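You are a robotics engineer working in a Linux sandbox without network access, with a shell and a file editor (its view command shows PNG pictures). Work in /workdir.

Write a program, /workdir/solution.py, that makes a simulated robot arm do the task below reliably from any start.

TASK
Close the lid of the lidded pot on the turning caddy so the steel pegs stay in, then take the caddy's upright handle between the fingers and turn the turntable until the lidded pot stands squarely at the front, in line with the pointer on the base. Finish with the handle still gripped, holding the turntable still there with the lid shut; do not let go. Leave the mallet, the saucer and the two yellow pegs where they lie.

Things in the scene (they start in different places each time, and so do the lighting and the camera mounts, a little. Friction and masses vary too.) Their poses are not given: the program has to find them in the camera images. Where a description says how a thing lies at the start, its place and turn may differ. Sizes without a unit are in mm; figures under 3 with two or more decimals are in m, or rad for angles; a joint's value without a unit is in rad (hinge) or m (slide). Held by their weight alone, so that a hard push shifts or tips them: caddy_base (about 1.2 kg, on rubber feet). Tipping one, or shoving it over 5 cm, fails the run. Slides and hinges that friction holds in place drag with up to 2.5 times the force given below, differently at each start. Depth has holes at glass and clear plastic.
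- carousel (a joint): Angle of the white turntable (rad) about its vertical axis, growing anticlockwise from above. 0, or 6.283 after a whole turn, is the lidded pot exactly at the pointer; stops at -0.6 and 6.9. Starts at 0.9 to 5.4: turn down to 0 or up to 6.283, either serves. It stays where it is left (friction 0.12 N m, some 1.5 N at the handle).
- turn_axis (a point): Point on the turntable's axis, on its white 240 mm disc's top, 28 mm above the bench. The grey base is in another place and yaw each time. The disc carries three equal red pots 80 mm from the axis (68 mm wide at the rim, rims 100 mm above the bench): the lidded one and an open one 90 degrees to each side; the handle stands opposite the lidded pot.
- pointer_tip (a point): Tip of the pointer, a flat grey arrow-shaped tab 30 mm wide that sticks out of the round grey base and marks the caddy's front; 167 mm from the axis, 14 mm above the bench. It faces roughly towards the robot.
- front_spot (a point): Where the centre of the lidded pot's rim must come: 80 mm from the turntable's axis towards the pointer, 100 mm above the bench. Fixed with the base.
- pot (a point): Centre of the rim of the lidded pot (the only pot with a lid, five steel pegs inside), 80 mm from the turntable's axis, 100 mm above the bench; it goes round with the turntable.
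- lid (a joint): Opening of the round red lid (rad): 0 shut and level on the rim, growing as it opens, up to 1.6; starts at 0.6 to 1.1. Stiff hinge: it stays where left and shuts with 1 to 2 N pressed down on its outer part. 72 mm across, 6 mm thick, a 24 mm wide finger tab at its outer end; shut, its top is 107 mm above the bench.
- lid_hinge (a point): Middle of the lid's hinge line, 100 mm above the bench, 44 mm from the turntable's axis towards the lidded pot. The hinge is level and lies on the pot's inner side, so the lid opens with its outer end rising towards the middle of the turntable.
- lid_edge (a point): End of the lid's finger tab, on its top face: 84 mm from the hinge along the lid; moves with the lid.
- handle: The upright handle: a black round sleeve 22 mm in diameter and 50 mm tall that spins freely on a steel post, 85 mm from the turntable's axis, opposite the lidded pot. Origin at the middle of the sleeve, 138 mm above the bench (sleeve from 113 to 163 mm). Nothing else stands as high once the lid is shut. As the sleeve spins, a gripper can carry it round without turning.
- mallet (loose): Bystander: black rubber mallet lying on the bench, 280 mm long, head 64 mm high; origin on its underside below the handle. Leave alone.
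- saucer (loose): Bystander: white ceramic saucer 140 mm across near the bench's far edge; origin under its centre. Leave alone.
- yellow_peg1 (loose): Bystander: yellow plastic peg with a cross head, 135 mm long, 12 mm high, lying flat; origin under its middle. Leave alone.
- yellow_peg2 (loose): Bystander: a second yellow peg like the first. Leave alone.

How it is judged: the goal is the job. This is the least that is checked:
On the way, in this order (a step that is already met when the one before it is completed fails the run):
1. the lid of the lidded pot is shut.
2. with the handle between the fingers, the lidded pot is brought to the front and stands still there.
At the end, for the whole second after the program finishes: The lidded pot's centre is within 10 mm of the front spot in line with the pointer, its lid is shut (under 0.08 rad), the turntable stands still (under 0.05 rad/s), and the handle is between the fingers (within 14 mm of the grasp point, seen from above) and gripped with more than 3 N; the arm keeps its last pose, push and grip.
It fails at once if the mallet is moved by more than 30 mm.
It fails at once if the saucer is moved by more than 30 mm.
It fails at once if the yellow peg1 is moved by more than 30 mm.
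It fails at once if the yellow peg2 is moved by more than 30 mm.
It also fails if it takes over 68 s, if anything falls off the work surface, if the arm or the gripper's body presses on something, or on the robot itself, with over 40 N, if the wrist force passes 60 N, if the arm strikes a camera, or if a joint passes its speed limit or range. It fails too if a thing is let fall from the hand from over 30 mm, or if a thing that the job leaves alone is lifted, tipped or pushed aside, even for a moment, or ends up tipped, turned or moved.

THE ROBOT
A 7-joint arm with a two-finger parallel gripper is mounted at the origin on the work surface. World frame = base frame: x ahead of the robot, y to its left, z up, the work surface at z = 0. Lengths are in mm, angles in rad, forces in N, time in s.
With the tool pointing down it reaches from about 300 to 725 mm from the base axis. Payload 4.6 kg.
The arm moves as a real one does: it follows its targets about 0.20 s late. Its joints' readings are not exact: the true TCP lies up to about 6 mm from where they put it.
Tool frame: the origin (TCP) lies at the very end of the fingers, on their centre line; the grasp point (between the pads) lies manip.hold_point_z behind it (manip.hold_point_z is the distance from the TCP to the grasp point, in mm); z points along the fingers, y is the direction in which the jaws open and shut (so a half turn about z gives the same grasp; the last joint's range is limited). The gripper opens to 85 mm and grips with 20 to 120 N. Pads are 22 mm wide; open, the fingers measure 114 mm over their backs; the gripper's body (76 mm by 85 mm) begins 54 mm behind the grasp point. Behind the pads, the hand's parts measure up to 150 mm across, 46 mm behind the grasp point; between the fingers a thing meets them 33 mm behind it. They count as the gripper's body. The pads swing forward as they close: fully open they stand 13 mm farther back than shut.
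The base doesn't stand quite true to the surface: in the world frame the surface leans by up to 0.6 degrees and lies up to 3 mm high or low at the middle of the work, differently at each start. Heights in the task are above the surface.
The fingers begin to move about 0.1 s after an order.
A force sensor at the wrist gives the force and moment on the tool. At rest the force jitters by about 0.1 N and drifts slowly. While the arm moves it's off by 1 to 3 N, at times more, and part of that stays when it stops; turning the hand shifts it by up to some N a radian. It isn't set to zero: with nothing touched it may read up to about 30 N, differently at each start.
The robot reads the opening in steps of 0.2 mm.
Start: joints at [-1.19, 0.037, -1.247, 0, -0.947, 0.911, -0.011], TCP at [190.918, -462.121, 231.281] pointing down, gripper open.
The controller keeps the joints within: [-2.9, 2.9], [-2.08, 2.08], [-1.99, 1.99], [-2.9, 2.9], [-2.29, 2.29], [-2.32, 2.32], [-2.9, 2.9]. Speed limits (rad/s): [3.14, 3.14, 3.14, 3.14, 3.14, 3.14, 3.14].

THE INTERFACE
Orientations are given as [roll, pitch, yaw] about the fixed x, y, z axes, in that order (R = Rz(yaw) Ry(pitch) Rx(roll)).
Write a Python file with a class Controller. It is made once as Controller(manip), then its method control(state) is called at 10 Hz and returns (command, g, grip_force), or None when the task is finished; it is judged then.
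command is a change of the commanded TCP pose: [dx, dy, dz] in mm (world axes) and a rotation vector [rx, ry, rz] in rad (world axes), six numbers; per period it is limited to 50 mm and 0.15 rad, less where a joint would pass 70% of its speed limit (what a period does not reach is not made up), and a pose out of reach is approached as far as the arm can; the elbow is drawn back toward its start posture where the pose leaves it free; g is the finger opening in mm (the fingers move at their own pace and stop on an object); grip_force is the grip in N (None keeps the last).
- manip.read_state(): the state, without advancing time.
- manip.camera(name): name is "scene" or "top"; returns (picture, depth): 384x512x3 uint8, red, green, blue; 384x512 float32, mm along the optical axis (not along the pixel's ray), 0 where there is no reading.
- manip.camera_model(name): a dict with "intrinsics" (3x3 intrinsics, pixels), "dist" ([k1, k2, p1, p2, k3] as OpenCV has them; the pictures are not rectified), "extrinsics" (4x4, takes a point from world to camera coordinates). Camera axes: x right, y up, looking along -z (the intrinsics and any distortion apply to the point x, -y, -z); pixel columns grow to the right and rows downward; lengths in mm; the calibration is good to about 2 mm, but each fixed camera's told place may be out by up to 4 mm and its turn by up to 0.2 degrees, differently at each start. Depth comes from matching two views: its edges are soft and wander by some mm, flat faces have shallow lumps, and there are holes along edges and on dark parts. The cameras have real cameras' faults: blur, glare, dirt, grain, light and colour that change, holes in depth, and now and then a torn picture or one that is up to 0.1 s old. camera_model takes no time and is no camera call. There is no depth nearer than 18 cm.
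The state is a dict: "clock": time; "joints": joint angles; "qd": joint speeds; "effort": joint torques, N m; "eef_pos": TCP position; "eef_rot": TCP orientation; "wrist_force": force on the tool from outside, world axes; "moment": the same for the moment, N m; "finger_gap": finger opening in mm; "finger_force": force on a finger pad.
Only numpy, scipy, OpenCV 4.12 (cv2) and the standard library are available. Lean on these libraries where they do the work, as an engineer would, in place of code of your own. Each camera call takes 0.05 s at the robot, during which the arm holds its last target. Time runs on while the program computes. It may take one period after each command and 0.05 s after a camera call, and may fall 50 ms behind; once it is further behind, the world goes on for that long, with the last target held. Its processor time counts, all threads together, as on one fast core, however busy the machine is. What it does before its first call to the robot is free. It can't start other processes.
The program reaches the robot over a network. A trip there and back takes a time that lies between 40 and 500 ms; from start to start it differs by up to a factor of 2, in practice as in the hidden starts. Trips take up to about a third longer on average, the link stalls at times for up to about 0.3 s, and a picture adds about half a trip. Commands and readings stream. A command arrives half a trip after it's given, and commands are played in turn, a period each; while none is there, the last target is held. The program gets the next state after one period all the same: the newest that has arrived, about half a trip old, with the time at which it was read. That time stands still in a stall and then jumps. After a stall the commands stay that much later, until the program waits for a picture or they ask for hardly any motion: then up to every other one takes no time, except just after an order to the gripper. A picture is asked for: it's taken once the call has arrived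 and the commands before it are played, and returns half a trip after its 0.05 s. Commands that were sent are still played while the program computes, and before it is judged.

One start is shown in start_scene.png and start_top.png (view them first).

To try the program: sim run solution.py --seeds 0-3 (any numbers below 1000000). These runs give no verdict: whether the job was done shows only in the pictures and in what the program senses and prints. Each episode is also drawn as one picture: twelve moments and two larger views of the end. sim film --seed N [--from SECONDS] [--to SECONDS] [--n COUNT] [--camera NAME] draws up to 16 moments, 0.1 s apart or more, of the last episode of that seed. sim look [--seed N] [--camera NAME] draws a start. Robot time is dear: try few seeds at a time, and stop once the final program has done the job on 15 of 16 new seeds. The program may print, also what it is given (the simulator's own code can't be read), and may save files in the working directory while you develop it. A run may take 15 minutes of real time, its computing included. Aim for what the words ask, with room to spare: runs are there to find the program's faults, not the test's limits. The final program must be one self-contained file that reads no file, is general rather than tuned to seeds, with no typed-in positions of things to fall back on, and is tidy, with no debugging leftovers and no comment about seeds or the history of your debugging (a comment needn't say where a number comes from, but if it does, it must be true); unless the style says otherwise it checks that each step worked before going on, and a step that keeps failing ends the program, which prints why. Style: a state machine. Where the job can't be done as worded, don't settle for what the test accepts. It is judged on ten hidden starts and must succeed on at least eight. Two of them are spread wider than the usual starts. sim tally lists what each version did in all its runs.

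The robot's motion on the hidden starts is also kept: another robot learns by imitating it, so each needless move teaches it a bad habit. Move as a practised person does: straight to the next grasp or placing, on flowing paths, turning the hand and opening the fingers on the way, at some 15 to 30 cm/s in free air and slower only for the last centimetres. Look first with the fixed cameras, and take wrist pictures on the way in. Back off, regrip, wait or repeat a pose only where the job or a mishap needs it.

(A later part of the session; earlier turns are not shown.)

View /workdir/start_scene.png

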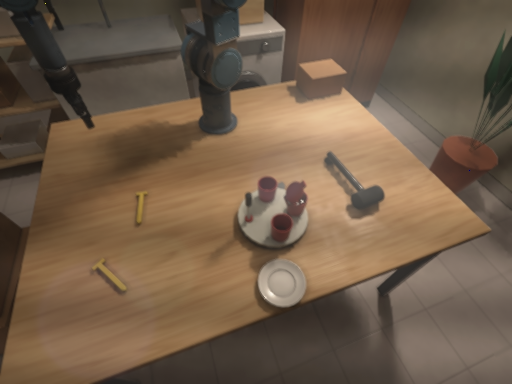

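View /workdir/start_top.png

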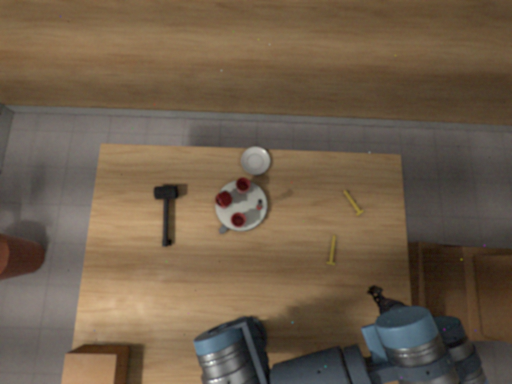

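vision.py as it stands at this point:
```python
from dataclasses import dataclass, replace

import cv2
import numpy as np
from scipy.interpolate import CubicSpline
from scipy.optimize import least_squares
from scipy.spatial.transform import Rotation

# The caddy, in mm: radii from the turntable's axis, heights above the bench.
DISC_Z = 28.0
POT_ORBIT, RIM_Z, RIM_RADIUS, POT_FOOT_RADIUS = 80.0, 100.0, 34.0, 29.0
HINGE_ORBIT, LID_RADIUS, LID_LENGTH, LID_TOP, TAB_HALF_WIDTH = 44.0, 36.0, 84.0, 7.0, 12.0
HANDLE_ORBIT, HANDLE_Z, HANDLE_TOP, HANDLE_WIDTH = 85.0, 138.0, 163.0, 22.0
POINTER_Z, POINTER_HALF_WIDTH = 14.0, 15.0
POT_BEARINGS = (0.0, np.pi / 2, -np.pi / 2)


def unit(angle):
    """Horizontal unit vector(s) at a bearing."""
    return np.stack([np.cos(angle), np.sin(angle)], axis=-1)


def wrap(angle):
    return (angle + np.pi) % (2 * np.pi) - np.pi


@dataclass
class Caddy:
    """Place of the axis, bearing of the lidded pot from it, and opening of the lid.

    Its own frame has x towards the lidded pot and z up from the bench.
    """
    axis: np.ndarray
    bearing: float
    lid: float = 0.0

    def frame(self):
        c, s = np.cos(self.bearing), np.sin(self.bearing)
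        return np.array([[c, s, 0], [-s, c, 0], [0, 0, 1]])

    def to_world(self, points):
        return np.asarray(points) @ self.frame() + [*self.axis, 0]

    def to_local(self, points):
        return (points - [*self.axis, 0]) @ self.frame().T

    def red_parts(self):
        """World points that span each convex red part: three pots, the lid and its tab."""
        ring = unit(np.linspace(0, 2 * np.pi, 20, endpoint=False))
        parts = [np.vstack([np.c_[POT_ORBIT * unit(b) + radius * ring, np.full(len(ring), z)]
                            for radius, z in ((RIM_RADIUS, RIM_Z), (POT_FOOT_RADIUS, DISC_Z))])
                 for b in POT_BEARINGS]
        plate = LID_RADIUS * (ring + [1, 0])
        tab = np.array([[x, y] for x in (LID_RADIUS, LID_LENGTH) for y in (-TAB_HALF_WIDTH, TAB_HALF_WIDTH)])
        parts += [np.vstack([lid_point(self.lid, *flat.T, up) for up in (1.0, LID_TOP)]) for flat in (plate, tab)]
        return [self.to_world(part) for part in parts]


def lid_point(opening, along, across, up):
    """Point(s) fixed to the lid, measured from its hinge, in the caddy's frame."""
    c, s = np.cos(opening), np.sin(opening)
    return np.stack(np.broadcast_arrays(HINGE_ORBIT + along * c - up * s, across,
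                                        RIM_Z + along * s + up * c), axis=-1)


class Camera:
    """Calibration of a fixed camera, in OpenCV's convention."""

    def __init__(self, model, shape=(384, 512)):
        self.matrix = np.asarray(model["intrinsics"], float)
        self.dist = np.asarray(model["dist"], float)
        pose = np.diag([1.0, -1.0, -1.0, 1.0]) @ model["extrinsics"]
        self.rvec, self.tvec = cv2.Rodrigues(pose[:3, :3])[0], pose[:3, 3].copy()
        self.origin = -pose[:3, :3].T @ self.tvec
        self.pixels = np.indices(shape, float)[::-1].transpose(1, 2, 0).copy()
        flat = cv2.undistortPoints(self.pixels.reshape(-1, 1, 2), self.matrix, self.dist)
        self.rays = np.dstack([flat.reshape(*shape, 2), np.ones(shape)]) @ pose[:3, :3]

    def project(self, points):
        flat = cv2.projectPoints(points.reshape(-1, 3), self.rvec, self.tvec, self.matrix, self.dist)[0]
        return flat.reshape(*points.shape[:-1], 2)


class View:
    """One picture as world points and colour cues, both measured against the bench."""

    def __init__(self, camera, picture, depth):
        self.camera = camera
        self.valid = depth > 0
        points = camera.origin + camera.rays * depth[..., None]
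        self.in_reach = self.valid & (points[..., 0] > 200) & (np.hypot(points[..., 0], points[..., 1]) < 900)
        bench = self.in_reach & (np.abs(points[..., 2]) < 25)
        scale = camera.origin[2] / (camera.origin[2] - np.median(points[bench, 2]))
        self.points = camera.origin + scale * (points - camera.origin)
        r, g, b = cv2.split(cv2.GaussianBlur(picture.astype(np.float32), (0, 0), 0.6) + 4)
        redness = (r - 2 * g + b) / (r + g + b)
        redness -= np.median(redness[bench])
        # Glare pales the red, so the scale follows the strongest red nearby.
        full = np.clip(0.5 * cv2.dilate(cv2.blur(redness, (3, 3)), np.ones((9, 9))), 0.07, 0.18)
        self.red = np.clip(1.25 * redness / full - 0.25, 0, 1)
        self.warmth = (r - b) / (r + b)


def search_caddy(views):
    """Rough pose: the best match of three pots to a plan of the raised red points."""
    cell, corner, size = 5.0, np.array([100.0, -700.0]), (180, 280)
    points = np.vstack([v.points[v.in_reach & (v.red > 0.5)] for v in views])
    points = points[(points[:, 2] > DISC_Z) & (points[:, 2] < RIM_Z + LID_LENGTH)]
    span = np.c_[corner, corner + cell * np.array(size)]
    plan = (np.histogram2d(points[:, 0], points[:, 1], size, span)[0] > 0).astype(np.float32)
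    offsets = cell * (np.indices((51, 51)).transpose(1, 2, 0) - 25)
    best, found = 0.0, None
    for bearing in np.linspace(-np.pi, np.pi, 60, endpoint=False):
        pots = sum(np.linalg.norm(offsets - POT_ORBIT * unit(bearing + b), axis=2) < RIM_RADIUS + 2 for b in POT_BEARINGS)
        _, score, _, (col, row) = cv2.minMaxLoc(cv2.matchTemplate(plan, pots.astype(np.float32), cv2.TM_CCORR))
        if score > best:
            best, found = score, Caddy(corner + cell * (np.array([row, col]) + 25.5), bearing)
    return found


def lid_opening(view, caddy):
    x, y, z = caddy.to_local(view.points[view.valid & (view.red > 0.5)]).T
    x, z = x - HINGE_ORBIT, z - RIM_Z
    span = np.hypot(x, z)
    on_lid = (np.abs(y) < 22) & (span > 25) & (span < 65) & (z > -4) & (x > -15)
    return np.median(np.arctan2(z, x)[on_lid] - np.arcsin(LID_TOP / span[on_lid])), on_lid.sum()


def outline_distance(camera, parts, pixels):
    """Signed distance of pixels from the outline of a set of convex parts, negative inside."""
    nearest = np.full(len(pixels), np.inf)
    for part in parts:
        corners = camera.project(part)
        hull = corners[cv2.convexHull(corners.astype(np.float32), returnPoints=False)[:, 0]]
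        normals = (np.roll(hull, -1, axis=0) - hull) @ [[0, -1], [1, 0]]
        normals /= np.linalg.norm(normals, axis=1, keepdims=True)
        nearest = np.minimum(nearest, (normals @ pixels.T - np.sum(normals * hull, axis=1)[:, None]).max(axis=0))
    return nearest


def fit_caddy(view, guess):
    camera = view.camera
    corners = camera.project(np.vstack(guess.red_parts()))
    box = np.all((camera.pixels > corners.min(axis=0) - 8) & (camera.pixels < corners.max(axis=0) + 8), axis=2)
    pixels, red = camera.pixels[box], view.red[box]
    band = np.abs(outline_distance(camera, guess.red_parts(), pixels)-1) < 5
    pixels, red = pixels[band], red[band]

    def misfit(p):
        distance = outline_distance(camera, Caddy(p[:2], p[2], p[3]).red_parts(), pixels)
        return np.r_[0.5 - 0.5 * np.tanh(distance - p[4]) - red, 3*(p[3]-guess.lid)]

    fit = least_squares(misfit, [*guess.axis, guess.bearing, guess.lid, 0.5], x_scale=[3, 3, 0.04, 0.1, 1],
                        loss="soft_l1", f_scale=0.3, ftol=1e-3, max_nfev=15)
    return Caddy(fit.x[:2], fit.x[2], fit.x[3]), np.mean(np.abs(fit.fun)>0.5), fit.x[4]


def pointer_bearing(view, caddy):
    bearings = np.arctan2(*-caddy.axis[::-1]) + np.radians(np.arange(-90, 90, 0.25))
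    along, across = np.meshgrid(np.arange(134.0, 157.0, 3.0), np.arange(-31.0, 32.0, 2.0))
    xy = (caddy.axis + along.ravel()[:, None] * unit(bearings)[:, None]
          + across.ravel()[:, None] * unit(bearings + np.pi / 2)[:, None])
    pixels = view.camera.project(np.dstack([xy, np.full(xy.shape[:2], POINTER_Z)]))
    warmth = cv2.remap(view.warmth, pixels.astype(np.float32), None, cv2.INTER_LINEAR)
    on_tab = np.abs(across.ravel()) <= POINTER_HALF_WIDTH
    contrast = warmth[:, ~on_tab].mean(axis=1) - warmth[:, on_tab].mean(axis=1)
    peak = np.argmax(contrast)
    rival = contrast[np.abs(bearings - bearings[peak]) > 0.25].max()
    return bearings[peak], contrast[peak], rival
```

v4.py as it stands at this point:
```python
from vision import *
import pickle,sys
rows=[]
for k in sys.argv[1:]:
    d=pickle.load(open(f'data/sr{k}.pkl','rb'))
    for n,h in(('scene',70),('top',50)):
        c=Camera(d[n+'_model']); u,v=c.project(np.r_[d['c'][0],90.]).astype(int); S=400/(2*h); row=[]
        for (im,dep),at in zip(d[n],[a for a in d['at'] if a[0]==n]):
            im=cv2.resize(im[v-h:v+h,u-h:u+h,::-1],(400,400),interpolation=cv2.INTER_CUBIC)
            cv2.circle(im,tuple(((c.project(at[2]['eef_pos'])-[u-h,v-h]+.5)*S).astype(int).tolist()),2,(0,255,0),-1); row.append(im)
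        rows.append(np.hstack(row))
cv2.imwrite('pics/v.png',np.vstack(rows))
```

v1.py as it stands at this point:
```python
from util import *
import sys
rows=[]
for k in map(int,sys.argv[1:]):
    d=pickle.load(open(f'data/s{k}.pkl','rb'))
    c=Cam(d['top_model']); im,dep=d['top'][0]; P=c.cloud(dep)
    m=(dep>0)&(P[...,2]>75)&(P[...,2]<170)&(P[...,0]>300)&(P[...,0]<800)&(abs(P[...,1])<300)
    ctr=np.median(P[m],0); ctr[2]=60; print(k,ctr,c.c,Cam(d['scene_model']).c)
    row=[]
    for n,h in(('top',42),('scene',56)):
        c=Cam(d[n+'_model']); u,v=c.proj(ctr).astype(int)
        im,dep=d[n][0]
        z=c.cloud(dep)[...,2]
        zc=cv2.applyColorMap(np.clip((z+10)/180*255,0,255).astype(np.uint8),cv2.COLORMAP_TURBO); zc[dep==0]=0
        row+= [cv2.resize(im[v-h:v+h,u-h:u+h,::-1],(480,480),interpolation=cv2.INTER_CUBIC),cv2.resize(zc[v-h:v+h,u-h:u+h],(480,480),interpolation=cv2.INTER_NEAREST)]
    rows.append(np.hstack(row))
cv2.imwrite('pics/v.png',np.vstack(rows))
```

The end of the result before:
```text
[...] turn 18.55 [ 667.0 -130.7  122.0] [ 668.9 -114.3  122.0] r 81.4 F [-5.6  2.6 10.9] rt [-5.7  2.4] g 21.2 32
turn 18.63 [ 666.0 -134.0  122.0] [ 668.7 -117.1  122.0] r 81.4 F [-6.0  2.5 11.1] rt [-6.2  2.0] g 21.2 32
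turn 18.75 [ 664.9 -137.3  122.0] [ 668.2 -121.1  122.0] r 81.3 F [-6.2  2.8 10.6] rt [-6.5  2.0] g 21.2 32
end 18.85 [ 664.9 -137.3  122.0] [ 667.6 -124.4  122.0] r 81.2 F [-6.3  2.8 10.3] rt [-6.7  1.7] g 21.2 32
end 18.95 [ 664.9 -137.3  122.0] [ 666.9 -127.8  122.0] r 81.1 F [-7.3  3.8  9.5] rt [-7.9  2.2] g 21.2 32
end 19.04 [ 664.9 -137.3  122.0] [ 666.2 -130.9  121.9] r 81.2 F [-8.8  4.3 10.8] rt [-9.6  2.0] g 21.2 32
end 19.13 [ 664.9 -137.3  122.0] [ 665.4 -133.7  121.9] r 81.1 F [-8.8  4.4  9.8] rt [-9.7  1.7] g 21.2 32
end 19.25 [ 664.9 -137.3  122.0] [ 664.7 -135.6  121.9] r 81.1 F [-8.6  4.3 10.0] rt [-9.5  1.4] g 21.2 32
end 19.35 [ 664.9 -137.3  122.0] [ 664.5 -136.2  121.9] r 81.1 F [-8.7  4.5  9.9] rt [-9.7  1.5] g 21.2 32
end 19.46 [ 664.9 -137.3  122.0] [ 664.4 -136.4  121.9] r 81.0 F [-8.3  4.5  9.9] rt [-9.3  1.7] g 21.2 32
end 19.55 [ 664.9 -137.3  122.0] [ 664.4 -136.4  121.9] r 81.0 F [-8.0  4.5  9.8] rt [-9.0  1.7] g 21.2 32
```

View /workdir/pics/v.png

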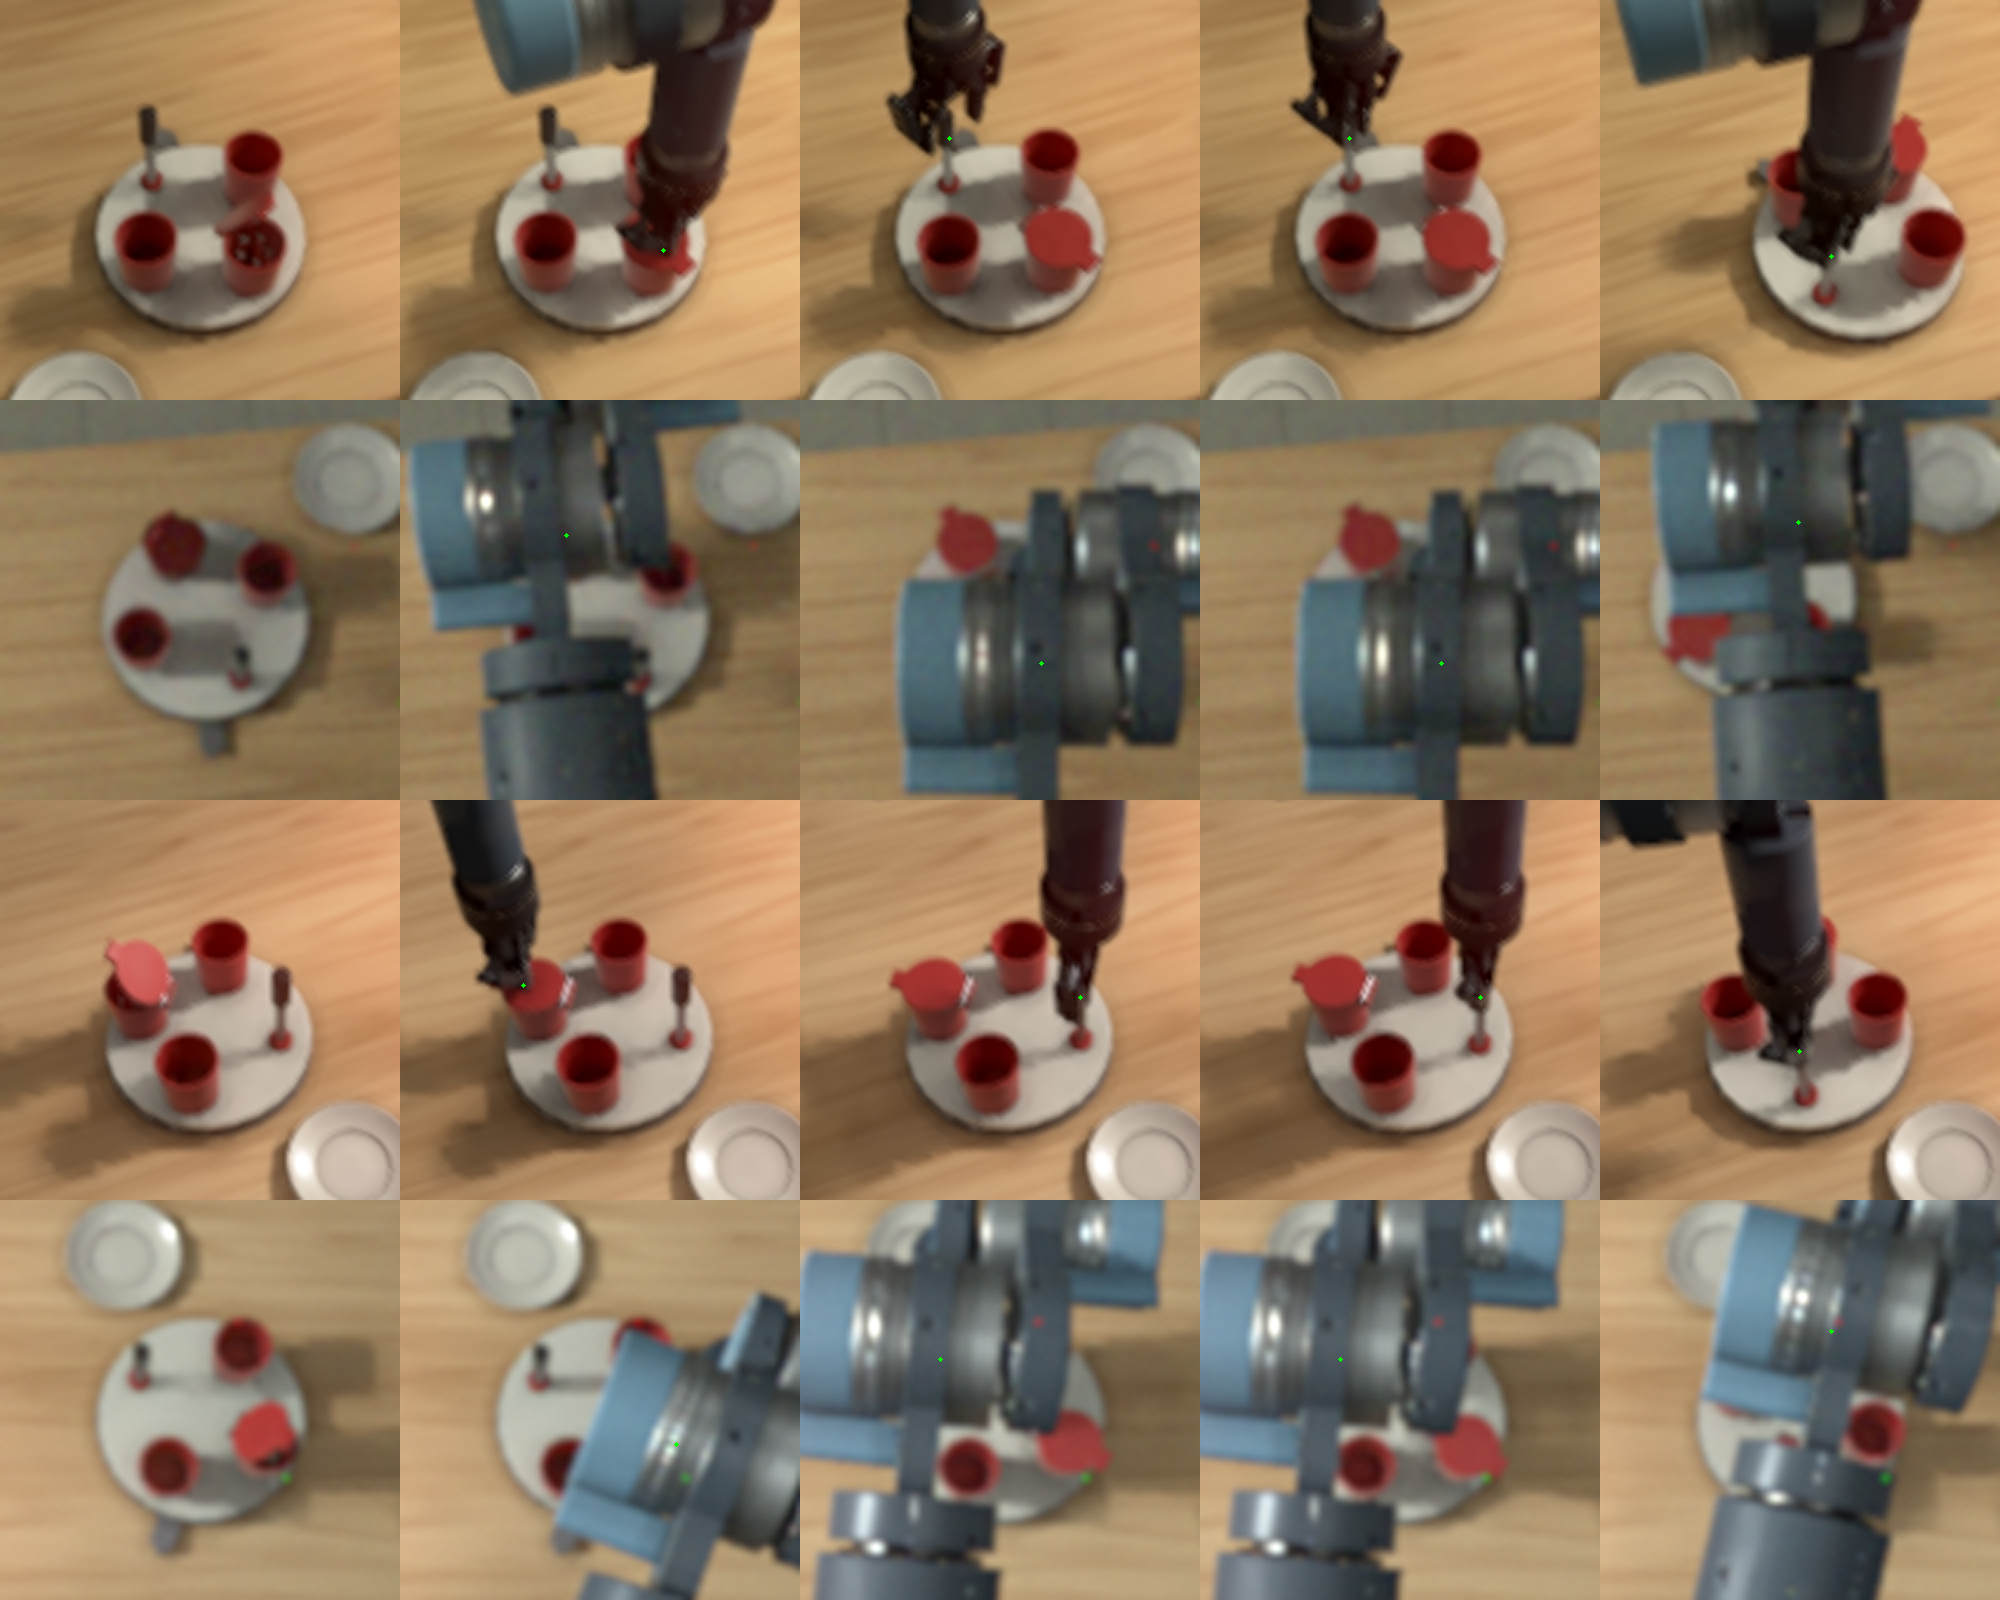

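```bash
cd /workdir; python3 - <<'E'
s=open('vision.py').read()
s=s.replace("def fit_caddy(view, guess):","def fit_caddy(view, guess, hand=()):")
s=s.replace("    pixels, red = pixels[band], red[band]\n","    band &= (outline_distance(camera, hand, pixels) > 2) & ~(view.valid & (view.points[...,2]>220))[box]\n    pixels, red = pixels[band], red[band]\n")
s+='''
def hand_parts(state):
    corners = np.array([[1, 1], [1, -1], [-1, 1], [-1, -1]])
    fingers = np.vstack([np.c_[corners * half, np.full(4, z)] for half, z in (((13, 26), 0), ((22, 66), -55), ((22, 66), -100))])
    ring = 48 * unit(np.linspace(0, 2 * np.pi, 12, endpoint=False))
    wrist = np.vstack([np.c_[ring, np.full(len(ring), z)] for z in (-70, -350)])
    turn = Rotation.from_euler("xyz", state["eef_rot"])
    return [state["eef_pos"] + turn.apply(part) for part in (fingers, wrist)]
'''
open('vision.py','w').write(s)
E
cat > v5.py <<'E'
from vision import *
import pickle,sys
tiles=[]
for k in sys.argv[1:]:
    d=pickle.load(open(f'data/sr{k}.pkl','rb')); c=Camera(d['scene_model']); ax,b,lid,pb=d['c']; print('ptr',np.degrees(pb))
    for i,(pic,at) in enumerate(zip(d['scene'],[a for a in d['at'] if a[0]=='scene'])):
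        V=View(c,*pic); H=hand_parts(at[2]); f,bad,gr=fit_caddy(V,Caddy(ax,pb if i==4 else b,0 if i else lid),H)
        print(at[1],f.axis.round(1),np.degrees(f.bearing).round(2),round(f.lid,2),round(bad,3),round(gr,2),lid_opening(V,f))
        h=70;u,v=c.project(f.to_world([0,0,90.])).astype(int); S=400/(2*h)
        im=cv2.resize(cv2.cvtColor((V.red[v-h:v+h,u-h:u+h]*155+pic[0][v-h:v+h,u-h:u+h,1]*.39).astype(np.uint8),cv2.COLOR_GRAY2BGR),(400,400),interpolation=cv2.INTER_CUBIC)
        for p in f.red_parts()+H: cv2.polylines(im,[cv2.convexHull(((c.project(p)-[u-h,v-h]+.5)*S).astype(np.int32))],True,(0,255,0))
        tiles.append(im)
    P=np.array([s['eef_pos'][:2] for t,s,p in d['log'] if t in('turn','end')])
    r=least_squares(lambda c:np.linalg.norm(P-c,axis=1)-85,ax); print('circle',r.x,ax,r.fun[::4].round(1),np.degrees(np.arctan2(*(r.x-P[0])[::-1])),np.degrees(np.arctan2(*(r.x-P[-1])[::-1])), d['log'][-1][1]['joints'].round(2))
cv2.imwrite('pics/v.png',np.vstack([np.hstack(tiles[i:i+5]) for i in range(0,len(tiles),5)]))
for k in range(6):
    d=pickle.load(open(f'data/s{k}.pkl','rb'))
    for n in('top','scene'):
        A=np.array([cv2.blur(x[0].astype(np.float32).mean(2),(3,3)) for x in d[n]]); A/=A.mean((1,2),keepdims=True); D=np.abs(A-np.median(A,0)).mean(2)
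        print(k,n,(D.max(1)*100).round(1),D.argmax(1))
E
python3 v5.py 2 3 2>&1 | grep -v -i -e warn -e ret
cat > reach.py <<'E'
import numpy as np
class Controller:
    def __init__(s,m): s.i=0
    def control(s,st):
        s.i+=1
        if s.i>8: print(round(np.hypot(*st['eef_pos'][:2]),1),st['eef_pos'][2].round(1),st['eef_rot'].round(3),st['joints'].round(2))
        if s.i>30: return None
        u=np.array([0.382,-0.924])
        return (np.r_[u*22,-10.5,0,0,0] if s.i<=10 else np.r_[u*8*(s.i<26),0,0,0,0]),85,None
E
sim run reach.py --seeds 0
```

View /workdir/pics/v.png

```text
ptr 177.53201822382795
 [637.1 -12. ] 23.11 0.98 0.005 -0.24 (np.float64(0.9563415594265875), np.int64(51))
stop [637.8 -11.9] 22.68 0.06 0.018 -0.24 (np.float64(0.07354941882284499), np.int64(77))
over [637.  -12.2] 26.34 0.04 0.026 -0.11 (np.float64(0.04662124813456853), np.int64(186))
grip [637.  -12.3] 24.51 0.04 0.011 -0.08 (np.float64(0.026993825289935006), np.int64(200))
end [643.8 -16.2] 179.58 0.01 0.036 -6.36 (np.float64(nan), np.int64(0))
circle [641.03885634 -11.8916081 ] [640.19807494 -12.83629755] [ 1.1  1.1  0.9  0.6  0.4  0.2 -0.1 -0.3  0.1 -0.2 -0.8 -0.9 -0.7 -0.3
  0.   0.5  0.8  1.2  1.5] 23.895422922869084 177.52379116633685 [-0.03  0.84 -0.59  0.   -0.51  1.21 -0.44]
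ptr 163.14920480097825
 [ 588.4 -108.9] -120.65 0.83 0.015 -0.18 (np.float64(0.7945452113542648), np.int64(160))
stop [ 588.7 -109.3] -119.49 0.12 0.03 -0.27 (np.float64(-0.013991816354495867), np.int64(109))
over [ 588.7 -109.1] -120.12 -0.01 0.015 -0.27 (np.float64(-0.021494867021511682), np.int64(141))
grip [ 589.  -108.9] -123.71 0.01 0.016 -0.38 (np.float64(-0.02705087544488044), np.int64(139))
end [ 588.3 -109.7] 160.36 0.0 0.0 -0.24 (np.float64(nan), np.int64(0))
circle [ 584.18096225 -108.35146989] [ 587.56556663 -110.66342012] [-0.2 -0.   0.1  0.1  0.   0.   0.  -0.  -0.1  0.  -0. ] -123.71415140675545 160.70552675675955 [-0.21  0.64 -0.83 -0.   -0.63  1.05 -1.23]
0 top [0.1 0.1 0.1 0.1] [383 383 383 383]
0 scene [10.1 15.2 16.3 10.3] [202 224 251 196]
1 top [0.2 0.1 0.1 0.1] [383 383 383 383]
1 scene [4.8 3.1 2.9 4.8] [320 337 352 333]
2 top [3.7 4.2 3.3 4. ] [143 228 250 163]
2 scene [2.6 2.7 2.7 2.6] [292 218 290 291]
3 top [0.5 0.5 0.5 0.5] [236  14  44 139]
3 scene [3.2 2.5 2.5 3.2] [266 270 270 274]
4 top [8.1 4.8 4.2 3.5] [173 148 159 160]
4 scene [7.5 7.2 6.9 7.4] [278 259 317 298]
5 top [0.2 0.1 0.1 0.1] [344 383 383 383]
5 scene [4.1 3.1 2.4 2.8] [251 314 267 115]
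seed 0: ran (4.38 s)
  peaks (forces smoothed over 0.04 s; joint_speed as a share of its limit): {'wrist_N': 1.2, 'joint_speed': 0.43}
  printed:
    600.5 184.1 [-3.142  0.    -1.179] [-1.19  0.35 -1.03  0.   -0.78  0.98 -0.01]
    631.3 169.5 [-3.142  0.    -1.179] [-1.19  0.46 -0.94  0.   -0.72  1.02 -0.01]
    653.3 159.1 [-3.142  0.    -1.179] [-1.19  0.54 -0.88  0.   -0.68  1.05 -0.01]
    677.3 147.8 [-3.142  0.    -1.179] [-1.19  0.63 -0.79  0.   -0.63  1.09 -0.01]
    697.3 138.3 [-3.142  0.    -1.179] [-1.19  0.71 -0.71  0.   -0.59  1.13 -0.01]
    715.0 130.3 [-3.142e+00  1.000e-03 -1.179e+00] [-1.19  0.78 -0.64  0.   -0.55  1.18 -0.01]
    725.4 127.7 [-3.142e+00  1.000e-03 -1.179e+00] [-1.19  0.83 -0.58  0.   -0.52  1.21 -0.01]
    735.6 126.6 [-3.142e+00  1.000e-03 -1.179e+00] [-1.19  0.88 -0.52  0.   -0.49  1.25 -0.01]
    744.2 126.4 [-3.142  0.    -1.179] [-1.19  0.92 -0.47  0.   -0.46  1.29 -0.01]
    751.8 126.3 [-3.142  0.    -1.179] [-1.19  0.97 -0.42  0.   -0.43  1.33 -0.01]
    760.0 126.3 [-3.142e+00  1.000e-03 -1.179e+00] [-1.19  1.02 -0.35  0.   -0.4   1.38 -0.01]
    768.9 126.4 [-3.141e+00  1.000e-03 -1.179e+00] [-1.19  1.08 -0.27  0.   -0.35  1.44 -0.01]
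    777.1 126.5 [-3.142e+00  2.000e-03 -1.179e+00] [-1.19  1.15 -0.18  0.   -0.28  1.53 -0.01]
    784.1 126.2 [-3.142e+00  1.000e-03 -1.179e+00] [-1.19  1.23 -0.1   0.   -0.16  1.65 -0.01]
    790.5 124.8 [ 3.142 -0.008 -1.179] [-1.19  1.29 -0.04  0.   -0.06  1.74 -0.01]
    791.9 123.3 [ 3.142 -0.009 -1.179] [-1.19  1.31 -0.02  0.   -0.03  1.78 -0.01]
    793.9 122.3 [ 3.142 -0.014 -1.179] [-1.19  1.32 -0.01  0.   -0.01  1.79 -0.01]
    795.8 121.3 [ 3.142 -0.018 -1.179] [-1.19  1.33 -0.    0.   -0.    1.79 -0.01]
    798.1 120.1 [ 3.141 -0.024 -1.179] [-1.19  1.33 -0.    0.   -0.    1.78 -0.01]
    800.8 118.6 [ 3.141 -0.03  -1.179] [-1.19  1.33 -0.    0.   -0.    1.78 -0.01]
    802.2 117.8 [ 3.141 -0.033 -1.179] [-1.19  1.33 -0.    0.   -0.    1.77 -0.01]
    802.9 117.5 [ 3.141 -0.035 -1.179] [-1.19  1.33 -0.    0.   -0.    1.77 -0.01]
    803.3 117.4 [ 3.141 -0.036 -1.179] [-1.19  1.33 -0.    0.   -0.    1.77 -0.01]
seed 0 drawn, picture: /workdir/pics/film_9_0.png
1 run
```

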